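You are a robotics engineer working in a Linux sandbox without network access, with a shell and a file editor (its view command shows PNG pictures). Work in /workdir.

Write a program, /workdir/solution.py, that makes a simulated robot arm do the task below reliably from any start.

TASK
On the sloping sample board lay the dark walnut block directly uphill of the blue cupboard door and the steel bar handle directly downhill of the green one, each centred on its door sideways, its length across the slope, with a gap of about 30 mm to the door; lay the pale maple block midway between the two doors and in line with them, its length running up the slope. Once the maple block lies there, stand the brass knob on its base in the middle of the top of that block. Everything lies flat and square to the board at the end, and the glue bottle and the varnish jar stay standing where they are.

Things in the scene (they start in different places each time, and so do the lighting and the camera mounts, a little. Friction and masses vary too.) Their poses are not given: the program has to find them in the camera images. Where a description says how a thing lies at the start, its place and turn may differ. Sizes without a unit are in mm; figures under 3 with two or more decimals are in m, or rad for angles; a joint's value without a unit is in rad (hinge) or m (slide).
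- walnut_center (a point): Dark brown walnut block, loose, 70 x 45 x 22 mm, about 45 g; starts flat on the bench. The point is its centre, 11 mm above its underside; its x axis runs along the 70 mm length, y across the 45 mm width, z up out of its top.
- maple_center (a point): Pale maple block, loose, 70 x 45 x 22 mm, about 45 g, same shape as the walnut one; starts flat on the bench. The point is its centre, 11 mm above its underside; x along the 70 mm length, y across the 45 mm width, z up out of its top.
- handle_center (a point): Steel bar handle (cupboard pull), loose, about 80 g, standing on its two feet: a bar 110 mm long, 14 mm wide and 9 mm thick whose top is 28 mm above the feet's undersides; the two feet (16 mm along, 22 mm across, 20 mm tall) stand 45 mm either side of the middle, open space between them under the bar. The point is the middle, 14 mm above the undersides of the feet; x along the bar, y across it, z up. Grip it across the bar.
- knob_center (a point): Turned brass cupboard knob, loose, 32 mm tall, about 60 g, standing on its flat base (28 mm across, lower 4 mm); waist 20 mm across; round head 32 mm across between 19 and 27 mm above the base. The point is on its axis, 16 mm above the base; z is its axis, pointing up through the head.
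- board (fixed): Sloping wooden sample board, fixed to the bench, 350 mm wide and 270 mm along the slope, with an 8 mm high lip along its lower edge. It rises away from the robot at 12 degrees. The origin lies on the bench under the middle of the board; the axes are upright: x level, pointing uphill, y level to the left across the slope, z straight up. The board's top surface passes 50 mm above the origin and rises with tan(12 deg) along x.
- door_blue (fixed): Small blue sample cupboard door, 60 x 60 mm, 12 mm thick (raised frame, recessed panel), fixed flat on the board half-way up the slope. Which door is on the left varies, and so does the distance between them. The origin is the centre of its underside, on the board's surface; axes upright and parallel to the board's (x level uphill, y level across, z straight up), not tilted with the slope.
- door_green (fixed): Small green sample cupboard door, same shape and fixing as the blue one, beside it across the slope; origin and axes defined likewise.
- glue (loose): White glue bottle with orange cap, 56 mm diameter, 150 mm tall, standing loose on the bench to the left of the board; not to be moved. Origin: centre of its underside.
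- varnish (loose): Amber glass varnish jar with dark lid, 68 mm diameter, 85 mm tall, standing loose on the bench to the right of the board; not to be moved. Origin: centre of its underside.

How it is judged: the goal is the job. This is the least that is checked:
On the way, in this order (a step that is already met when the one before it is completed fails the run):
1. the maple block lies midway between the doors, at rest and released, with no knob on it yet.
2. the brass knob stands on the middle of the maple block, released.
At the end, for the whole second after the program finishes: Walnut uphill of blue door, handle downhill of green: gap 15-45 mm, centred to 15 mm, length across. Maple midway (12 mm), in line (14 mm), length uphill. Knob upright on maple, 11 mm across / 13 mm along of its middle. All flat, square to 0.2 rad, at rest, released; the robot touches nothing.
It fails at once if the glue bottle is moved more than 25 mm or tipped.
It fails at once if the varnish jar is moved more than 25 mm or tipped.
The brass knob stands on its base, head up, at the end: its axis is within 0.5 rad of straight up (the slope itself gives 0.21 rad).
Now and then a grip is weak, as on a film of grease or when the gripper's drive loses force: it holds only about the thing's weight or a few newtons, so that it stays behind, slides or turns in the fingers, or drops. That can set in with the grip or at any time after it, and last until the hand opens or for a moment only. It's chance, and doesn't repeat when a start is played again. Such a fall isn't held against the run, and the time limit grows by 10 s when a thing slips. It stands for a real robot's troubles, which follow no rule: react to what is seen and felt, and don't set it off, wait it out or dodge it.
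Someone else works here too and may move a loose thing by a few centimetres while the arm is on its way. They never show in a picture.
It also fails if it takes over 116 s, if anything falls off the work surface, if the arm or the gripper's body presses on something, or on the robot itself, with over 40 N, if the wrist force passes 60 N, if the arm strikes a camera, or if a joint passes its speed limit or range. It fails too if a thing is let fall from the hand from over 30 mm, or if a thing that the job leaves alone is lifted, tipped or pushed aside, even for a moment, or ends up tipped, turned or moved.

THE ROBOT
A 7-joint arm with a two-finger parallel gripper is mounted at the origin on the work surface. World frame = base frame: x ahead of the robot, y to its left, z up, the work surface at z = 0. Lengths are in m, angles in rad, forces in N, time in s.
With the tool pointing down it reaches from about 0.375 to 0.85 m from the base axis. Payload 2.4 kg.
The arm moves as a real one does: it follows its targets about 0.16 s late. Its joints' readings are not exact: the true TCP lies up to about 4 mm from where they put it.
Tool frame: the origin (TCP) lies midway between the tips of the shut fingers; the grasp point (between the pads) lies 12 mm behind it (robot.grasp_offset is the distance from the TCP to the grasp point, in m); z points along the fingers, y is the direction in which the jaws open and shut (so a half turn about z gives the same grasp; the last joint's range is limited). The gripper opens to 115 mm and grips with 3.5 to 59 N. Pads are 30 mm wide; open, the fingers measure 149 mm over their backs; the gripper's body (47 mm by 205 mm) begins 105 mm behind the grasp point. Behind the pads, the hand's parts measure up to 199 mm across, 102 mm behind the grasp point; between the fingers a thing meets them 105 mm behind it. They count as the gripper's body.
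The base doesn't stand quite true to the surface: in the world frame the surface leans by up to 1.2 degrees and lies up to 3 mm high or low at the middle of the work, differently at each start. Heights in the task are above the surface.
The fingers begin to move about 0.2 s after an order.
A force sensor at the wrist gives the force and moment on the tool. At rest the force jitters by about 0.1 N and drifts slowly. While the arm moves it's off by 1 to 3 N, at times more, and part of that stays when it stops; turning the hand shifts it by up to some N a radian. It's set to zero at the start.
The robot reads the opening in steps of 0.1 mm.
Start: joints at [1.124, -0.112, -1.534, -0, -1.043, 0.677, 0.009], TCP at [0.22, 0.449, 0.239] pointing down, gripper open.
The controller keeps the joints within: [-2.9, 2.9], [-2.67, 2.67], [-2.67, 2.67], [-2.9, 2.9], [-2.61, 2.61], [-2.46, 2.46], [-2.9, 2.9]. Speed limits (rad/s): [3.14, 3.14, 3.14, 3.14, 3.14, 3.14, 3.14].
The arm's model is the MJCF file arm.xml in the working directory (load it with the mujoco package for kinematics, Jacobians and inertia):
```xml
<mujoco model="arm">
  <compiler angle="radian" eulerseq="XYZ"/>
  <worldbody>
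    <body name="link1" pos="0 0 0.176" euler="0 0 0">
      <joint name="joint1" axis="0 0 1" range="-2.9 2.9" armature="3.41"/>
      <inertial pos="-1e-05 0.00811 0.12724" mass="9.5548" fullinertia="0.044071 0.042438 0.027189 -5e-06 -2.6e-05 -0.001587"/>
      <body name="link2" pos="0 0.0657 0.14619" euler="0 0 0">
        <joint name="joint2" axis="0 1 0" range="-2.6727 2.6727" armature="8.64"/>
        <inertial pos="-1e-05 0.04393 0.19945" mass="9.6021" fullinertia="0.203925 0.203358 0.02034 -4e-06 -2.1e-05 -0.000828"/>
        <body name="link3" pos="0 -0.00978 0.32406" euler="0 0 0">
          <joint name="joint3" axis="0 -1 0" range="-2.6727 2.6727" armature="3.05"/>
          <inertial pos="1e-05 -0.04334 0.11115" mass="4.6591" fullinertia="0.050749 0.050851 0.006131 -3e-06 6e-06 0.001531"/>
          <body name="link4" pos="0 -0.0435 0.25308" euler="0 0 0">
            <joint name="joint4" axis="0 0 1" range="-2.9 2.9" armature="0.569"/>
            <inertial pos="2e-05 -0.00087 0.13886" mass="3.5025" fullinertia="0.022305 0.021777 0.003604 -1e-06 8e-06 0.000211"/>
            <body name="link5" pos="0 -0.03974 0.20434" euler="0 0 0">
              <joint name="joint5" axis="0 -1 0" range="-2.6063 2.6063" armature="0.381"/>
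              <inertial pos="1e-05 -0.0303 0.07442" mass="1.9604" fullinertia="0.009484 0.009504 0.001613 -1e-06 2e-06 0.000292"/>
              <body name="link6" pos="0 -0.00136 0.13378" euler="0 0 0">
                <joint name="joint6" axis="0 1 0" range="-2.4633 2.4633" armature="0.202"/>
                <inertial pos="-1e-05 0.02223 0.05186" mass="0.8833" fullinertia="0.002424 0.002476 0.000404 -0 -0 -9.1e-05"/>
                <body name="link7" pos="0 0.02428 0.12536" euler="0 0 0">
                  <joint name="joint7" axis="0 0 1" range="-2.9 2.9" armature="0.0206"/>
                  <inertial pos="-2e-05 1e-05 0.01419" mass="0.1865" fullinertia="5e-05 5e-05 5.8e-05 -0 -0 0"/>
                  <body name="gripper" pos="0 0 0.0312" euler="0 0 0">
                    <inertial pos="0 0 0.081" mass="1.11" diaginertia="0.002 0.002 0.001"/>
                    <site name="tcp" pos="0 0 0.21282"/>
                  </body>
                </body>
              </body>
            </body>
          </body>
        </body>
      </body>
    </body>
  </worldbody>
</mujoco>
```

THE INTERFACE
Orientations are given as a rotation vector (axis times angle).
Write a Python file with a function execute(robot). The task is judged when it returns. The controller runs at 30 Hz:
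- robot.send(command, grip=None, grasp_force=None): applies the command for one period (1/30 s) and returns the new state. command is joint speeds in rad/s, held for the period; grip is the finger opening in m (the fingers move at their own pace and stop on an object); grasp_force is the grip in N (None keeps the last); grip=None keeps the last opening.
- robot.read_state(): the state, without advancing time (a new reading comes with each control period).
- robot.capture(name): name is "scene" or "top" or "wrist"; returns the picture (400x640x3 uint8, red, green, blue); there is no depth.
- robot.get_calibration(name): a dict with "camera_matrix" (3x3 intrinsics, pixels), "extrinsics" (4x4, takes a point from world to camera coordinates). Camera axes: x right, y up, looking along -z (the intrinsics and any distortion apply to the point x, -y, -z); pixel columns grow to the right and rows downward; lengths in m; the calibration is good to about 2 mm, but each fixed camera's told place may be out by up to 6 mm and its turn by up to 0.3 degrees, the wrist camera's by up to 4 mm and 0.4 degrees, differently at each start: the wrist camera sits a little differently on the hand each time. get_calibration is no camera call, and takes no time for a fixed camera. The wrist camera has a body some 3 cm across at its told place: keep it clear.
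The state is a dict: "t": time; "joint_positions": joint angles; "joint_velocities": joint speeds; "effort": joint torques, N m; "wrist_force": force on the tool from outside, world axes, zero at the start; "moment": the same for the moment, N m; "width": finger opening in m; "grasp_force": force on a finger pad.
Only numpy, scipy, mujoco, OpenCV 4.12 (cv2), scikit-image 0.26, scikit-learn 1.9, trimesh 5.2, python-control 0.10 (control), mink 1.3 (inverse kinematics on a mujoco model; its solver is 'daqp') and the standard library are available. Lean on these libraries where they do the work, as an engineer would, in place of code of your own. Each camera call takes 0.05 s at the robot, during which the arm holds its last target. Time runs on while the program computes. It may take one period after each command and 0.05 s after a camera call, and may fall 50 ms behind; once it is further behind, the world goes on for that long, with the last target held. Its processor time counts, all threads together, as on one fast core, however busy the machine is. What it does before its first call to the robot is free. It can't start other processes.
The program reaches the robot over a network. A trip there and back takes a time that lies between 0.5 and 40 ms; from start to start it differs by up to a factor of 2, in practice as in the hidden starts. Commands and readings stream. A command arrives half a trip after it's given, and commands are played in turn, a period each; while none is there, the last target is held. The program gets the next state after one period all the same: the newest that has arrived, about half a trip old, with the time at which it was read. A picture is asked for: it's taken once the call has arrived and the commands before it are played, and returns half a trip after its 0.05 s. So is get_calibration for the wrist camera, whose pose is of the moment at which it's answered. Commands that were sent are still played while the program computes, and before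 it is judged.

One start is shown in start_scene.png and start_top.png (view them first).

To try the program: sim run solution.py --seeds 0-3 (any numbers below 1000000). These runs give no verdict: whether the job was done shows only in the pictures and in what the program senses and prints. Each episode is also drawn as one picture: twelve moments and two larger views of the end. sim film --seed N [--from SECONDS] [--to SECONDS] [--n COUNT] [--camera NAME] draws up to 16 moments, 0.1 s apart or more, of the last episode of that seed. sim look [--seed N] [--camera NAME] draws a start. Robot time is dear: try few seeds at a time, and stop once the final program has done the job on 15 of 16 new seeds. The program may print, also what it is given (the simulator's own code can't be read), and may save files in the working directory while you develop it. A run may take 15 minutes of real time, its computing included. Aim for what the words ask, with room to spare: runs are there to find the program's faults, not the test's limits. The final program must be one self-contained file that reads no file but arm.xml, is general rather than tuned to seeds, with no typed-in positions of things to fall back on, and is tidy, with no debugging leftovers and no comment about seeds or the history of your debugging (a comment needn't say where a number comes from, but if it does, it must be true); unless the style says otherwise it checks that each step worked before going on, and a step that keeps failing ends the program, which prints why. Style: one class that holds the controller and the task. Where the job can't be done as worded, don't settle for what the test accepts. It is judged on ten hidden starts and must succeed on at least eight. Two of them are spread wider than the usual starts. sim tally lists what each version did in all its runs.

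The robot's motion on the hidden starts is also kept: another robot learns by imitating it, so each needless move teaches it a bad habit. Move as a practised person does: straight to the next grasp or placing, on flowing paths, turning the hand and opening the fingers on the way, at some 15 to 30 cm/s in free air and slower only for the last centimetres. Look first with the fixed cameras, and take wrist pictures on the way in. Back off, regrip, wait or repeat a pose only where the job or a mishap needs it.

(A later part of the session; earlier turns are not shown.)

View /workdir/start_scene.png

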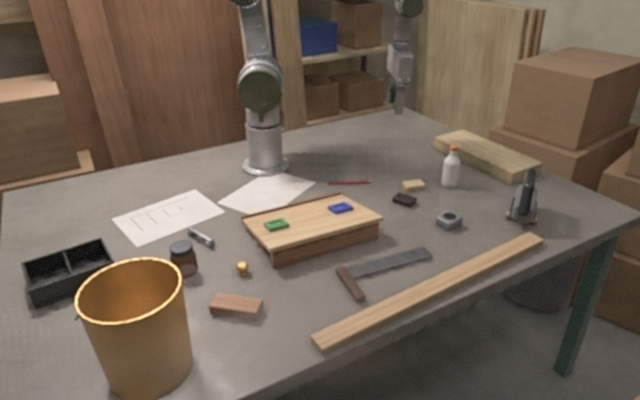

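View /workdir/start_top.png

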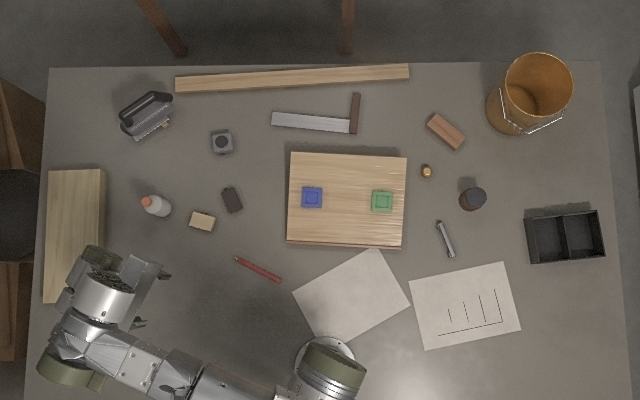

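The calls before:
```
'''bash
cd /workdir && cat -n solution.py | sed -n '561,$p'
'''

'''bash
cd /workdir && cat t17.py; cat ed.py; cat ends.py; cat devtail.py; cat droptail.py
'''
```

```text
   561	            turn, start = self._choose_turn(part), self.clock
   562	            self._travel(self._goal(part) @ turn @ inv(self.in_hand), self._goal(part), PLACE_HOVER)
   563	            while self._grip_is_firm():
   564	                if self.clock > start + 0.2:
   565	                    return turn
   566	                self._tick()
   567	            self._report(part, "the grip is weak, taking it afresh")
   568	            self._halt(self.clock - start)
   569	            self._release()
   570	        raise InterruptedError("the grip stays weak")
   571	
   572	    def _place(self, part, turn):
   573	        """Carry the held part to its goal, correcting on the way in, put it down and check it."""
   574	        for look, lead in enumerate((0.75, 0.36, 0.1, 0.1, 0.1)):
   575	            self._run_until(self._arrival() - lead)
   576	            view = self._look()
   577	            self._check_hold(view)
   578	            self._sight_board(view, part)
   579	            before = self._planned_pose()
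   580	            self._travel(self._goal(part) @ turn @ inv(self.in_hand), self._goal(part), PLACE_HOVER)
   581	            change = self._planned_pose() - before
   582	            if look and norm(change[:3]) < 0.007 and norm(change[3:]) < 0.1:
   583	                break
   584	        goal = self._goal(part) @ turn
   585	        self._lower(goal[:3, 2])
   586	        self._release()
   587	        part.where = part.foot = goal
   588	        part.rest, part.seen_close = 0, True
   589	        view = self._look()
   590	        if not self._sight(view, part, 0.012):
   591	            raise InterruptedError("not seen lying where it was put down")
   592	        along, across, turned = self._judge(part)
   593	        self._report(part, f"put down {1000 * along:.1f} mm, {1000 * across:.1f} mm and {turned:.2f} rad off its place")
   594	
   595	    def _finished(self):
   596	        """Once every part has been placed, draw back and check those that are in sight."""
   597	        if not all(part.done for part in self.parts):
   598	            return False
   599	        self._back_off(0.11, MAX_OPENING)
   600	        self._check_placed(self._look())
   601	        return all(part.done for part in self.parts)
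   602	
   603	    def _check_placed(self, view):
   604	        """Check that the parts already placed, as far as they are in sight, still lie as they should."""
   605	        placed = [part for part in (self.knob, self.maple, self.walnut, self.handle) if part.done]
   606	        for part in placed:
   607	            in_sight = visible_edges(view, part.body, part.where)[2] > 0.75
   608	            if in_sight and not self._sight(view, part, 0.05) and colour_match(view, part, part.where) < 0.15:
   609	                self._find_again(part, part.where[:3, 3])
   610	            cover(view, part.where, part.body.solids)
   611	        for part in reversed(placed):
   612	            self._judge(part, 0.010)
   613	
   614	    def _recover(self, part):
   615	        """Let go, and find out where the part is now and what it may have hit."""
   616	        self.held, part.troubled = None, True
   617	        self._halt(0.0)
   618	        lost_at = self._hand_frame(self.state["joint_positions"])[:3, 3]
   619	        if norm((lost_at - self._goal(part)[:3, 3])[:2]) < 0.02:
   620	            part.where = part.foot = self._goal(part)
   621	            part.rest = 0
   622	        close_by = norm((lost_at - part.where[:3, 3])[:2]) < 0.05
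   623	        if close_by:
   624	            rise = np.clip(part.where[2, 3] + 0.09 - self._planned_pose()[2], 0.01, 0.08)
   625	            self._back_off(rise, max(self.state["width"], part.grips[0][1] + 0.03))
   626	        if not (close_by and self._sight(self._look(), part, 0.04, 0.85)):
   627	            self._find_again(part, lost_at)
   628	        view = self._look()
   629	        cover(view, part.where, part.body.solids)
   630	        self._check_placed(view)
   631	        self._judge(part)
   632	
   633	    # ------------------------------------------------------------ gripping and letting go
   634	
   635	    def _close(self, width):
   636	        """Close the fingers until they have stopped, and check that they stopped on the part."""
   637	        self.opening, self.next_opening = 0.0, None
   638	        widths = [self.state["width"]]
   639	        for _ in range(40):
   640	            self._tick()
   641	            widths.append(self.state["width"])
   642	            if widths[-1] < width + 0.004 and np.ptp(widths[-3:]) < 0.0004 or widths[-1] < width - 0.006:
   643	                break
   644	        if abs(widths[-1] - width) > 0.004:
   645	            raise InterruptedError(f"the fingers closed to {1000 * widths[-1]:.0f} mm")
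   646	
   647	    def _grip_is_firm(self):
   648	        return self.state["grasp_force"] > 0.5 * GRIP_FORCE
   649	
   650	    def _lower(self, normal):
   651	        """Bring the held part down to just above its support, then creep on until it is felt."""
   652	        level = self._planned_pose()[:3] @ normal - PLACE_HOVER
   653	        for brisk in (PLACE_HOVER / 2, 0.0):
   654	            creep = self._planned_pose()[:3] @ normal - level - brisk + 0.014
   655	            self._add_stroke(np.r_[-normal * brisk, 0, 0, 0], 0.6)
   656	            self._add_stroke(np.r_[-normal * creep, 0, 0, 0], creep / CREEP + 0.5)
   657	            if not self._run_guarded(self._arrival() + ARM_LAG, normal, level + 0.008):
   658	                self._report(self.held, "no touch was felt")
   659	            # A push felt well above the support may have been a jolt, and is believed only if it comes again.
   660	            if self._planned_pose()[:3] @ normal < level + 0.012:
   661	                return
   662	
   663	    def _release(self):
   664	        self.held, self.opening = None, min(self.held_width + 0.014, MAX_OPENING)
   665	        self._await_opening()
   666	
   667	    def _await_opening(self):
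   668	        for _ in range(60):
   669	            if self.state["width"] > self.opening - 0.003:
   670	                return
   671	            self._tick()
   672	        raise RuntimeError("the fingers do not open")
   673	
   674	    # ------------------------------------------------------------ choosing grasps
   675	
   676	    def _choose_grasp(self, part):
   677	        """The grasp that best combines room for the hand, a deep hold and little turning."""
   678	        goal, now = self._goal(part), self._planned_pose()
   679	        # A toppled part is taken with the hand leaning one way, and put down with it leaning the other.
   680	        pitches = np.radians((45, -45) if part.rest else (0, 15, -15, 30, -30))
   681	        slides = (0, 0.006, -0.006, 0.009, -0.009) if part.rest else (0, part.slide, -part.slide)
   682	        clearance = 0.004 if part.rest else TIP_CLEARANCE
   683	        options = []
   684	        for key in product(part.grips, pitches, slides):
   685	            (yaw, width, reluctance), pitch, slide = key
   686	            hand = frame(z=part.grip_height, yaw=yaw) @ frame(lean_y=pitch) @ frame(x=slide)
   687	            on_ground = inv(part.foot) @ part.where @ hand
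   688	            if abs(on_ground[2, 1]) > 0.15 or on_ground[2, 2] < 0.6:
   689	                continue
   690	            depth = min(part.depths[1], *((f[2, 3] - 0.015 * abs(f[2, 0]) - clearance) / f[2, 2]
   691	                                          for f in (hand, on_ground)))
   692	            hand = hand @ frame(z=-depth)
   693	            pose = hand_pose(part.where @ hand)
   694	            if depth < part.depths[0] or not within_range(part.where @ hand):
   695	                continue
   696	            onward = min(self._turning(pose, goal @ turn @ hand) for turn in self._turns(part)) if part.period else 0
   697	            if onward == np.inf:
   698	                continue
   699	            cost = (reluctance + 0.4 * abs(pose[3] - now[3]) + onward + 1.5 * abs(pitch) + 0.5 * (slide != 0)
   700	                    + 80 * (part.depths[1] - depth) + 3 * (key in part.blocked))
   701	            for gap, extra in ((0.013, 0.0), (0.007, 0.5)):
   702	                options.append(SimpleNamespace(hand=hand, width=width, opening=min(width + 2 * gap, MAX_OPENING),
   703	                                               cost=cost + extra, key=key))
   704	        obstacles, weights = self._obstacles(part, near=part.foot)
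   705	        best = None
   706	        for option in sorted(options, key=lambda option: option.cost):
   707	            if best and option.cost > best.cost:
   708	                break
   709	            way_down = [part.foot @ frame(z=z) @ inv(part.foot) @ part.where @ option.hand for z in (0, 0.02, 0.045)]
   710	            gaps = clearances(way_down, option.opening, obstacles).min(0)
   711	            option.cost += weights @ np.maximum(1 - gaps / 0.012, 0) ** 2
   712	            if gaps[:2].min() > -0.003 and (best is None or option.cost < best.cost):
   713	                best = option
   714	        if best is None:
   715	            raise RuntimeError(f"there is no room to grasp the {part.name}")
   716	        top = apply(inv(part.foot) @ part.where, part.body.corners)[:, 2].max()
   717	        best.hover = top + 0.018 - clearance
   718	        return best
   719	
   720	    @staticmethod
   721	    def _turns(part):
   722	        """The turns of a part that leave it lying the same."""
   723	        return [frame(yaw=yaw) for yaw in np.arange(0, 2 * np.pi, part.period or np.pi / 8)]
   724	
   725	    @staticmethod
   726	    def _turning(pose, hand):
   727	        """Cost of turning the hand from a pose to a frame."""
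   728	        end = hand_pose(hand)
   729	        return 0.4 * abs(end[3] - pose[3]) + norm(end[4:]) ** 2 if within_range(hand) else np.inf
   730	
   731	    def _choose_turn(self, part):
   732	        """Which way round to lay the held part: little turning, room for the hand, a door in sight."""
   733	        goal, now, turns = self._goal(part), self._planned_pose(), self._turns(part)
   734	        hands = [goal @ turn @ inv(self.in_hand) for turn in turns]
   735	        obstacles, weights = self._obstacles(part, near=goal)
   736	        gaps = clearances(hands, self.held_width + 0.014, obstacles)
   737	        costs = np.maximum(1 - gaps / 0.005, 0) ** 2 @ weights + [self._turning(now, hand) for hand in hands]
   738	        if not any(door.seen_close for door in self.doors):
   739	            costs += [apply(inv(hand), self._goal(self.maple)[:3, 3])[0] > 0.05 for hand in hands]
   740	        return turns[np.argmin(costs)]
   741	
   742	    def _obstacles(self, part, near=None):
   743	        """Points on each thing but `part`, bottle and jar first, and how bad it is to come close to each.
   744	
   745	        With `near`, a foot frame, only those around it count, and not the surface it rests on.
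   746	        """
   747	        board = self._board()
   748	        x, y = (np.linspace(-size / 2, size / 2, round(size / 0.016)) for size in BOARD_SIZE)
   749	        found = [(apply(thing.where, thing.bulk), 12) for thing in self.bystanders]
   750	        found += [(apply(thing.where, thing.body.points[::3]), 4) for thing in self.parts + self.doors
   751	                  if thing is not part]
   752	        found.append((apply(board, [(x[0] + dx, v, 0.008) for dx in (0, 0.01) for v in y]), 4))
   753	        if near is None or not self._over_board(near[:3, 3]):
   754	            found.append((apply(board, [(u, v, 0) for u in x for v in y]), 5))
   755	        if near is not None:
   756	            found.append((self.clutter, 1))
   757	            found[2:] = [(points[norm(points - near[:3, 3], axis=1) < 0.25], weight) for points, weight in found[2:]]
   758	        found = [entry for entry in found if len(entry[0])]
   759	        return [points for points, _ in found], np.array([weight for _, weight in found])
   760	
   761	    # ------------------------------------------------------------ the map of the bench
   762	
   763	    def _survey(self):
   764	        """Calibrate the wrist camera on the finger pads, and find everything in the overhead picture."""
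   765	        self.state = self.robot.read_state()
   766	        view = self._look_down()
   767	        image, calibration = self.robot.capture("wrist"), self.robot.get_calibration("wrist")
   768	        self.state = self.robot.read_state()
   769	        self.intrinsics = calibration["camera_matrix"]
   770	        told = inv(calibration["extrinsics"] @ self._hand_frame(self.state["joint_positions"]))
   771	        close = make_view(image, self.intrinsics, told)
   772	        pads, support = fit(close, pad_edges(self.state["width"]), np.eye(4), np.eye(4),
   773	                            [0.003] * 3 + [0.005] * 3, (16, 7, 5, 3, 2, 2))
   774	        self.mount = inv(pads) @ told if support > 0.5 else told
   775	        self.wrist_tint = np.median(tint_of(close.log[:200:4, ::4]).reshape(-1, 2), axis=0)
   776	
   777	        for door in self.doors:
   778	            self._map(view, door, frame(np.mean(REACH), 0, BOARD_HEIGHT), (0.25, 0.35))
   779	            door.where = fit(view, door.body, door.where, door.where, [0.003, 0.003, 1e-4, 1e-4, 1e-4, 0.1], (2, 2))[0]
   780	        self._square_doors()
   781	        board = self._board()
   782	        outline = shape(box(*BOARD_SIZE, -0.001, 0), spacing=0.01)
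   783	        fitted, _ = fit(view, outline, board, board, [0.002, 0.02, 1e-4, 1e-4, 1e-4, 0.01], (9, 6, 4, 2))
   784	        self.board_offset = (inv(board) @ fitted)[1, 3]
   785	        cover(view, self._board(), outline.solids)
   786	
   787	        centre = frame(*board[:2, 3])
   788	        for thing in (self.maple, self.knob, self.varnish, self.glue, self.handle, self.walnut):
   789	            side = {self.glue.name: 1, self.varnish.name: -1}.get(thing.name, 0)
   790	            self._map(view, thing, centre @ frame(y=0.41 * side), (0.28, 0.24 if side else 0.54), self._beside_board)
   791	            cover(view, thing.where, thing.body.solids + ([thing.bulk * [0.85, 0.85, 1]] if side else []))
   792	        self.knob.home = self.knob.where
   793	
   794	        patch, free, places = rectify(view, centre @ frame(z=0.02), (0.35, 0.6), 0.008)
   795	        odd = (norm(tint_of(patch) - view.bench_tint, axis=2) > 0.07) & (cv2.erode(free, None) > 0)
   796	        self.clutter = apply(centre @ frame(z=0.03), places[odd])
   797	
   798	    def _map(self, view, thing, ground, half, allowed=None):
   799	        score, thing.foot = search(view, thing, thing.stencils[TOP_STEP][0], ground, half, allowed=allowed)[0]
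   800	        thing.where = thing.foot
   801	        if score < 0.6:
   802	            raise RuntimeError(f"the {thing.name} is not to be seen from above")
   803	
   804	    def _square_doors(self):
< truncated lines 245-316 >
   877	        for turn in (0.15, np.pi):
   878	            if best[0] > 0.9:
   879	                break
   880	            match = self._match(view, thing, stencil, search(view, thing, stencil, thing.foot, half, turn)[0][1])
   881	            if match[0] > max(best[0] + 0.15, 0.8 * thing.done):
   882	                best = match
   883	        return best
   884	
   885	    def _sight(self, view, part, half, least=0.7):
   886	        """Look for a part near where it is thought to be, and update the map. True if it was seen."""
   887	        stencil = part.stencils[WRIST_STEP][part.rest]
   888	        quality, foot = self._track(view, part, half)
   889	        if quality < least:
   890	            return False
   891	        # The height is taken mostly from the support, as a thing's size in the picture gives it only roughly.
   892	        local = pose_of(inv(part.foot) @ foot)
   893	        height = 0.3 * local[2]
   894	        if not self._over_board(foot[:3, 3]):
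   895	            self.bench_heights[part.name] = foot[:3, 3], part.height_error
   896	            height = self._bench_height(foot[:3, 3]) - part.foot[2, 3]
   897	        ray = apply(inv(part.foot), view.eye) - local[:3] - [0, 0, stencil.height]
   898	        yaw = wrap(local[3], stencil.period) if stencil.period else 0.0
   899	        foot = part.foot @ frame(*(local[:3] + ray * (height - local[2]) / ray[2]), yaw)
   900	        offset, first = foot[:3, 3] - part.foot[:3, 3], not part.seen_close
   901	        part.foot, part.where, part.seen_close = foot, foot @ stencil.rest, True
   902	        if first and norm(offset[:2]) < 0.014 and not any(door.seen_close for door in self.doors):
   903	            self._shift_map(offset)
   904	        return True
   905	
   906	    def _neighbour_moved(self, view, part):
   907	        """Look at the parts lying close to one that is to be grasped. True if one is not where it was."""
   908	        for other in self.parts:
   909	            place = other.where[:3, 3]
   910	            if (other is not part and norm(place - part.where[:3, 3]) < 0.13
   911	                    and visible_edges(view, other.body, other.where)[2] > 0.8
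   912	                    and self._sight(view, other, 0.05, 0.95) and norm(other.where[:3, 3] - place) > 0.015):
   913	                return True
   914	        return False
   915	
   916	    def _sight_board(self, view, part):
   917	        """Refine the doors' places, and that of the maple block if the knob is to go on it."""
   918	        for door in self.doors:
   919	            share = visible_edges(view, door.body, door.where)[2]
   920	            if share < 0.6:
   921	                continue
   922	            quality, where = self._track(view, door, 0.022)
   923	            if quality > 0.95:
   924	                offset, first = where[:3, 3] - door.where[:3, 3], not door.seen_close
   925	                gain = 1 if first else 0.6 if share > 0.75 else 0.25
   926	                door.where, door.seen_close = frame(*gain * offset) @ door.where, True
   927	                self.bench_heights[door.name] = door.where[:3, 3] - [0, 0, BOARD_HEIGHT], 0.002
   928	                if first:
   929	                    self._shift_map(offset)
   930	        for door in self.doors:
   931	            if not door.seen_close:
   932	                door.where[2, 3] = self._bench_height(door.where[:3, 3]) + BOARD_HEIGHT
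   933	        self._square_doors()
   934	        if part is self.knob and self.maple.done and visible_edges(view, self.maple.body, self.maple.where)[2] > 0.6:
   935	            self._sight(view, self.maple, 0.05)
   936	            self._judge(self.maple, 0.010)
   937	
   938	    def _check_hold(self, view):
   939	        """Measure how the part sits between the pads, where it can slide and turn about the jaws' axis."""
   940	        body, upright, pivot = self.held.body, self.held.rest == 0, view.hand @ frame(z=0.010)
   941	        expected = view.hand @ self.in_hand
   942	
   943	        def measure(sunk, pitch):
   944	            guess = pivot @ frame(z=-sunk, lean_y=pitch) @ inv(pivot) @ expected
   945	            return fit(view, body, guess, pivot, [0.005, 0.0005, 0.004, 0.003, 0.08, 0.005])
   946	
   947	        where, support = measure(0, 0)
   948	        if support < 0.55 and upright:
   949	            others = [measure(*slip) for slip in product((0.0, 0.009), np.radians((0, 15, -15, 30, -30)))]
   950	            where, support = max(others, key=lambda match: match[1])
   951	        slip = pose_of(inv(pivot) @ where @ inv(expected) @ pivot)
   952	        if abs(slip[2]) < 0.009 and abs(slip[5]) < 0.15:
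   953	            if support > 0.5:
   954	                self.in_hand = frame(slip[0], 0, slip[2] / 2) @ self.in_hand
   955	        elif support > 0.65 and upright and (inv(view.hand) @ where)[2, 2] > np.cos(0.7):
   956	            self._report(self.held, f"slid {-1000 * slip[2]:.0f} mm and turned {slip[5]:.2f} rad in the fingers")
   957	            self.in_hand = inv(view.hand) @ where
   958	        cover(view, view.hand @ self.in_hand, body.solids)
   959	
   960	    def _find_again(self, part, near):
   961	        """Find a part that has got away: from above the point `near`, or else with the arm drawn aside."""
   962	        lookout = frame(*near[:2], 0.21, self._planned_pose()[3])
   963	        for hand in (lookout, self._hand_frame(START_JOINTS)):
   964	            self._travel(hand, np.eye(4), 0.0, MAX_OPENING)
   965	            self._run_until(max(self._arrival() + ARM_LAG, self.clock + 1.2))
   966	            if hand is lookout and self._find_in(self._look(), part, WRIST_STEP, near, 0.2):
   967	                return
   968	            if self._find_in(self._look_down(), part, TOP_STEP, self._board()[:3, 3], (0.32, 0.55)):
   969	                return
   970	        raise RuntimeError(f"the {part.name} is nowhere to be seen")
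   971	
   972	    def _find_in(self, view, part, step, centre, half):
   973	        """Search a picture for a part, upright or toppled, on each surface that it can have landed on."""
   974	        grounds = [(frame(*centre[:2], self._bench_height(centre)), half, self._on_bench),
   975	                   (self._board(), np.divide(BOARD_SIZE, 2), None)]
   976	        if part is self.knob:
   977	            grounds.append((self.maple.where @ frame(z=BLOCK_HEIGHT), (0.035, 0.022), None))
   978	        for other in self.parts + self.doors:
   979	            if other is not part and part is not self.knob:
   980	                cover(view, other.where, other.body.solids)
   981	        best = 1.25
   982	        for (ground, extent, allowed), (rest, stencil) in product(grounds, enumerate(part.stencils[step])):
   983	            for score, foot in search(view, part, stencil, ground, extent, allowed=allowed)[:3]:
   984	                quality, foot = self._match(view, part, stencil, foot)
   985	                merit = quality + 0.5 * score - 0.05 * rest
   986	                if merit > best and quality > 0.75 and colour_match(view, part, foot @ stencil.rest) > 0.3:
   987	                    local = pose_of(inv(ground) @ foot)
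   988	                    best, part.rest, part.foot = merit, rest, ground @ frame(*local[:2], 0, local[3])
   989	                    if rest and stencil.period == np.pi and (part.foot @ stencil.rest)[:2, 2] @ part.foot[:2, 3] < 0:
   990	                        part.foot = part.foot @ frame(yaw=np.pi)    # of two like faces, the far one is its top
   991	                    part.where, part.seen_close = part.foot @ stencil.rest, step == WRIST_STEP
   992	        return best > 1.25
   993	
   994	    # ------------------------------------------------------------ moving
   995	
   996	    def _hand_frame(self, joints):
   997	        self.sensed.update(joints)
   998	        return self.sensed.get_transform_frame_to_world("tcp", "site").as_matrix() @ FLIP
   999	
  1000	    def _pose_at(self, time, extra=()):
  1001	        return self.origin + sum(np.multiply.outer(progress(time - start, duration), step)
  1002	                                 for step, start, duration in [*self.strokes, *extra])
  1003	
  1004	    def _planned_pose(self):
  1005	        return self.origin + sum(step for step, _, _ in self.strokes)
  1006	
  1007	    def _arrival(self):
  1008	        return max([self.clock] + [start + duration for _, start, duration in self.strokes])
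  1009	
  1010	    def _add_stroke(self, step, duration):
  1011	        self.strokes.append((step, self.clock, duration))
  1012	
  1013	    def _tick(self):
  1014	        """Advance along the strokes, send one command, and check that nothing has left the fingers."""
  1015	        self.clock += PERIOD
  1016	        if self.next_opening and self.clock >= self.next_opening[0]:
  1017	            self.opening, self.next_opening = self.next_opening[1], None
  1018	        for stroke in [stroke for stroke in self.strokes if stroke[1] + stroke[2] < self.clock - 1]:
  1019	            self.origin = self.origin + stroke[0]
  1020	            self.strokes = [other for other in self.strokes if other is not stroke]
  1021	        self.reach_task.set_target(mink.SE3.from_matrix(frame(*self._pose_at(self.clock)) @ FLIP))
  1022	        speeds = mink.solve_ik(self.target, [self.reach_task, self.posture_task], PERIOD, "daqp", 1e-6,
  1023	                               limits=self.limits)
  1024	        self.target.integrate_inplace(speeds, PERIOD)
  1025	        if norm(self.reach_task.compute_error(self.target)[:3]) > 0.02:
  1026	            raise RuntimeError("the arm cannot follow the planned path")
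  1027	        self.state = self.robot.send(speeds, self.opening, GRIP_FORCE)
  1028	        self.forces.append(self.state["wrist_force"])
  1029	        if self.held and self.state["width"] < self.held_width - 0.005:
  1030	            raise InterruptedError("it slipped out of the fingers")
  1031	
  1032	    def _run_until(self, time):
  1033	        while self.clock < time:
  1034	            self._tick()
  1035	
  1036	    def _run_guarded(self, time, normal, touch_level=-np.inf):
  1037	        """Run on until `time`, unless something pushes back along `normal`: then stop and return True.
  1038	
  1039	        Below touch_level along the normal a light touch is enough.
  1040	        """
  1041	        while self.clock < time:
  1042	            self._tick()
  1043	            push = (self.state["wrist_force"] - np.median(self.forces, axis=0)) @ normal
  1044	            low = self._hand_frame(self.state["joint_positions"])[:3, 3] @ normal < touch_level
  1045	            if push > (TOUCH_FORCE if low else BUMP_FORCE):
  1046	                self._halt(ARM_LAG + PERIOD)
  1047	                return True
  1048	        return False
  1049	
  1050	    def _halt(self, rewind):
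  1051	        """Drop the strokes, and take the target back to where it was `rewind` seconds ago."""
  1052	        now, earlier = self._pose_at(self.clock), self._pose_at(self.clock - rewind)
  1053	        self.origin, self.strokes, self.next_opening = now, [(earlier - now, self.clock, 2 * PERIOD)], None
  1054	
  1055	    def _back_off(self, height, opening):
  1056	        """Rise away from the surface below, opening the fingers once they are clear of it."""
  1057	        place = self._planned_pose()[:3]
  1058	        normal = self._board()[:3, 2] if self._over_board(place) else np.array([0, 0, 1.0])
  1059	        step = np.r_[normal * height, 0, 0, 0]
  1060	        self._add_stroke(step, stroke_time(step))
  1061	        self.next_opening = self.clock + 0.2, opening
  1062	        self._run_until(self._arrival() + ARM_LAG)
  1063	        self._await_opening()
  1064	
  1065	    def _travel(self, hand, ground, hover, opening=None):
  1066	        """Head for `hover` above a hand frame along the ground's normal, by the quickest clear arch."""
  1067	        start, normal = self._planned_pose(), ground[:3, 2]
  1068	        end = hand_pose(hand) + np.r_[hover * normal, 0, 0, 0]
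  1069	        distance, moving = norm((end - start)[:2]), self._arrival() > self.clock
  1070	        if moving and distance < 0.02 and norm((end - start)[3:]) < 0.3:
  1071	            self._add_stroke(end - start, stroke_time(end - start, 0.1))
  1072	            return
  1073	        away = self._board()[:3, 2] if self._over_board(start[:3]) else np.array([0, 0, 1.0])
  1074	        arch = 0.0 if moving else min(0.03 if self.held else 0.06, 0.5 * distance)
  1075	        routes = []
  1076	        for extra, (lead, trail) in product((0, 0.025, 0.05, 0.09, 0.14), ((0.3, 0.45), (0.6, 0.7), (1, 1))):
  1077	            top = max(start[2] + arch * (start[2] < 0.15), end[2] + arch) + extra
  1078	            up = np.r_[away * (top - start[2]) / away[2], 0, 0, 0]
  1079	            down = np.r_[normal * (end[2] - top) / normal[2], 0, 0, 0]
  1080	            across = end - start - up - down
  1081	            up_time, across_time, down_time = stroke_time(up, 0.22), stroke_time(across), stroke_time(down, 0.2)
  1082	            set_off = self.clock + lead * up_time * (up[2] > 0.001)
  1083	            arrive = max(set_off + across_time + trail * down_time, set_off + down_time)
  1084	            routes.append((arrive, [(up, self.clock, up_time), (across, set_off, across_time),
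  1085	                                    (down, arrive - down_time, down_time)]))
  1086	        obstacles, _ = self._obstacles(self.held)
  1087	        load = apply(self.in_hand, self.held.body.corners) if self.held else None
  1088	        best = -np.inf, None, None
  1089	        for arrive, strokes in sorted(routes, key=lambda route: route[0]):
  1090	            times = np.linspace(self.clock, max(arrive, self._arrival()), 28)
  1091	            poses = self._pose_at(times, strokes)
  1092	            open_time = strokes[1][1] + 0.2
  1093	            openings = np.where(times > open_time, opening or self.state["width"], self.state["width"])
  1094	            gaps = clearances([frame(*pose) for pose in poses], openings, obstacles, load)
  1095	            # Near either end the gap need only grow from what it is there.
  1096	            wanted = np.minimum.reduce([gaps[i] + 0.25 * norm(poses[:, :2] - poses[i, :2], axis=1)[:, None]
  1097	                                        for i in (0, -1)]).clip(max=0.022)
  1098	            spare = (gaps - wanted).min()
  1099	            if spare > best[0] + 0.001:
  1100	                best = spare, strokes, open_time
  1101	            if spare > -0.004:
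  1102	                break
  1103	        self.strokes += best[1]
  1104	        if opening:
  1105	            self.next_opening = best[2], opening
  1106	
  1107	
  1108	def execute(robot):
  1109	    cv2.setNumThreads(1)
  1110	    try:
  1111	        SampleBoardJob(robot).run()
  1112	    except RuntimeError as failure:
  1113	        print(f"Stopped: {failure}")
```

```text
from solution import *
import pickle,glob,multiprocessing as mp
cv2.setNumThreads(1)
P0=pickle.load(open('data/p0.pkl','rb'))
class Fake:
    def __init__(s,p): s.p=p
    def read_state(s): return s.p['state2']
    def capture(s,n): return s.p[n]
    def get_calibration(s,n): return s.p[n+'_cal']
class T(SampleBoardJob):
    def _map(s,view,th,g,half,allowed=None):
        super()._map(view,th,g,half,allowed)
        if allowed:
            st=th.stencils[TOP_STEP][0]; a=search(view,th,st,g,half,allowed=allowed)[0]; b=search(view,th,st,g,half,allowed=lambda p:allowed(p)&(norm(p-a[1][:3,3],axis=-1)>.05))[0]
            s.R.append((th.name,a[0],b[0],s._match(view,th,st,a[1])[0],s._match(view,th,st,b[1])[0],*th.where[:2,3],*b[1][:2,3]))
def job(f):
    j=T(Fake(dict(P0,top=cv2.imread(f)[...,::-1].copy()))); j.R=[]; msg=''
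    try:
        j._survey()
        for p in j.parts:
            g=j._choose_grasp(p)
            if g.cost>3.5: msg+=f' {p.name} cost {g.cost:.1f}'
    except RuntimeError as e: msg=str(e)
    return f,j.R,msg
if __name__=='__main__':
    O=mp.Pool(4).map(job,sorted(glob.glob('looks/*.png')))
    for f,R,msg in O:
        if msg: print(f,msg)
        for r in R:
            if r[1]-r[2]<.3: print(f,r[0],np.round(r[1:],2))
    for i in range(6):
        A=np.array([R[i][1:] for f,R,m in O if len(R)>i]); print(O[0][1][i][0],A.min(0).round(2),A.max(0).round(2))
s=open('solution.py').read()
def rep(a,b):
    global s
    assert s.count(a)==1,(s.count(a),a); s=s.replace(a,b)
def block(a,b,new):
    global s
    i=s.index(a); j=s.index(b,i); s=s[:i]+new+s[j:]
def save(): open('solution.py','w').write(s)
import sys,cv2,glob,numpy as np,os
o=[]
for s in sys.argv[1:]:
    f=max(glob.glob(f'pics/film_*_{s}.png'),key=os.path.getmtime); im=cv2.imread(f)[675:]
    t=np.hstack([cv2.resize(im[:,:600],(400,300),interpolation=cv2.INTER_AREA),cv2.resize(im[90:330,690:1130],(550,300))]); cv2.putText(t,s,(5,290),0,.8,(0,0,255),2); o.append(t)
o+=[o[0]*0]*(len(o)%2); cv2.imwrite('m.png',np.vstack([np.hstack(o[i:i+2]) for i in range(0,len(o),2)]))

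# ---- development harness
import pickle, time, os, traceback, zlib
class Rec:
    def __init__(s,r): s.r=r; s.ev=[]
    def _do(s,k,*a):
        o=getattr(s.r,k)(*a); s.ev.append((k,a,o)); return o
    def send(s,*a): return s._do('send',*a)
    def read_state(s): return s._do('read_state')
    def capture(s,n): return s._do('capture',n)
    def get_calibration(s,n): return s._do('get_calibration',n)
class Dev(SampleBoardJob):
    def _match(s,view,thing,stencil,*a,**k):
        q,f=super()._match(view,thing,stencil,*a,**k)
        s.robot.ev.append(('match',(thing.name,q),f@stencil.rest)); return q,f
    def _look(s):
        v=super()._look(); s.robot.ev.append(('view',(s.held.name if s.held else None,s.in_hand),(v.hand,s.mount,s.intrinsics,s.wrist_tint))); return v
    def _choose_grasp(s,p):
        g=super()._choose_grasp(p); print(f"   grasp {p.name} {np.round(g.key[0],3)} pitch {g.key[1]:.2f} slide {g.key[2]} open {g.opening:.3f} cost {g.cost:.2f}"); return g
JOB=Dev
def execute(robot):
    cv2.setNumThreads(1)
    r=Rec(robot); j=JOB(r)
    try: j.run()
    except RuntimeError as e: print('STOPPED',e)
    except Exception: print(traceback.format_exc()[-600:])
    finally: dump(r)
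def dump(r):
    tag='%04x'%(zlib.crc32(r.ev[1][2].tobytes())&0xffff); print('log',tag)
    pickle.dump(r.ev,open(f'data/r{tag}.pkl','wb'))

class Drop(Dev):
    """Opens the fingers during a carry, to exercise the recovery."""
    def _survey(s):
        super()._survey(); s.rng=np.random.default_rng(); s.plan={p.name:s.rng.uniform(.3,1.5) for p in s.parts}; s.t0=None
    def _tick(s):
        if s.held and s.held.name in s.plan:
            s.t0=s.t0 or s.clock
            if s.clock-s.t0>s.plan[s.held.name]:
                print(f"   TEST DROP {s.held.name} at {s.state['t']:.1f}",s._pose_at(s.clock)[:3].round(3)); del s.plan[s.held.name]; s.t0=None
                s.opening=s.held_width+.004; s.until=s.clock+.15
        if getattr(s,'until',None) and s.clock>s.until: s.opening=0.; s.until=None
        super()._tick()
    def _find_again(s,p,n):
        super()._find_again(p,n); print('   found',p.name,'rest',p.rest,pose_of(p.foot).round(3),'close',p.seen_close)
JOB=Drop
```

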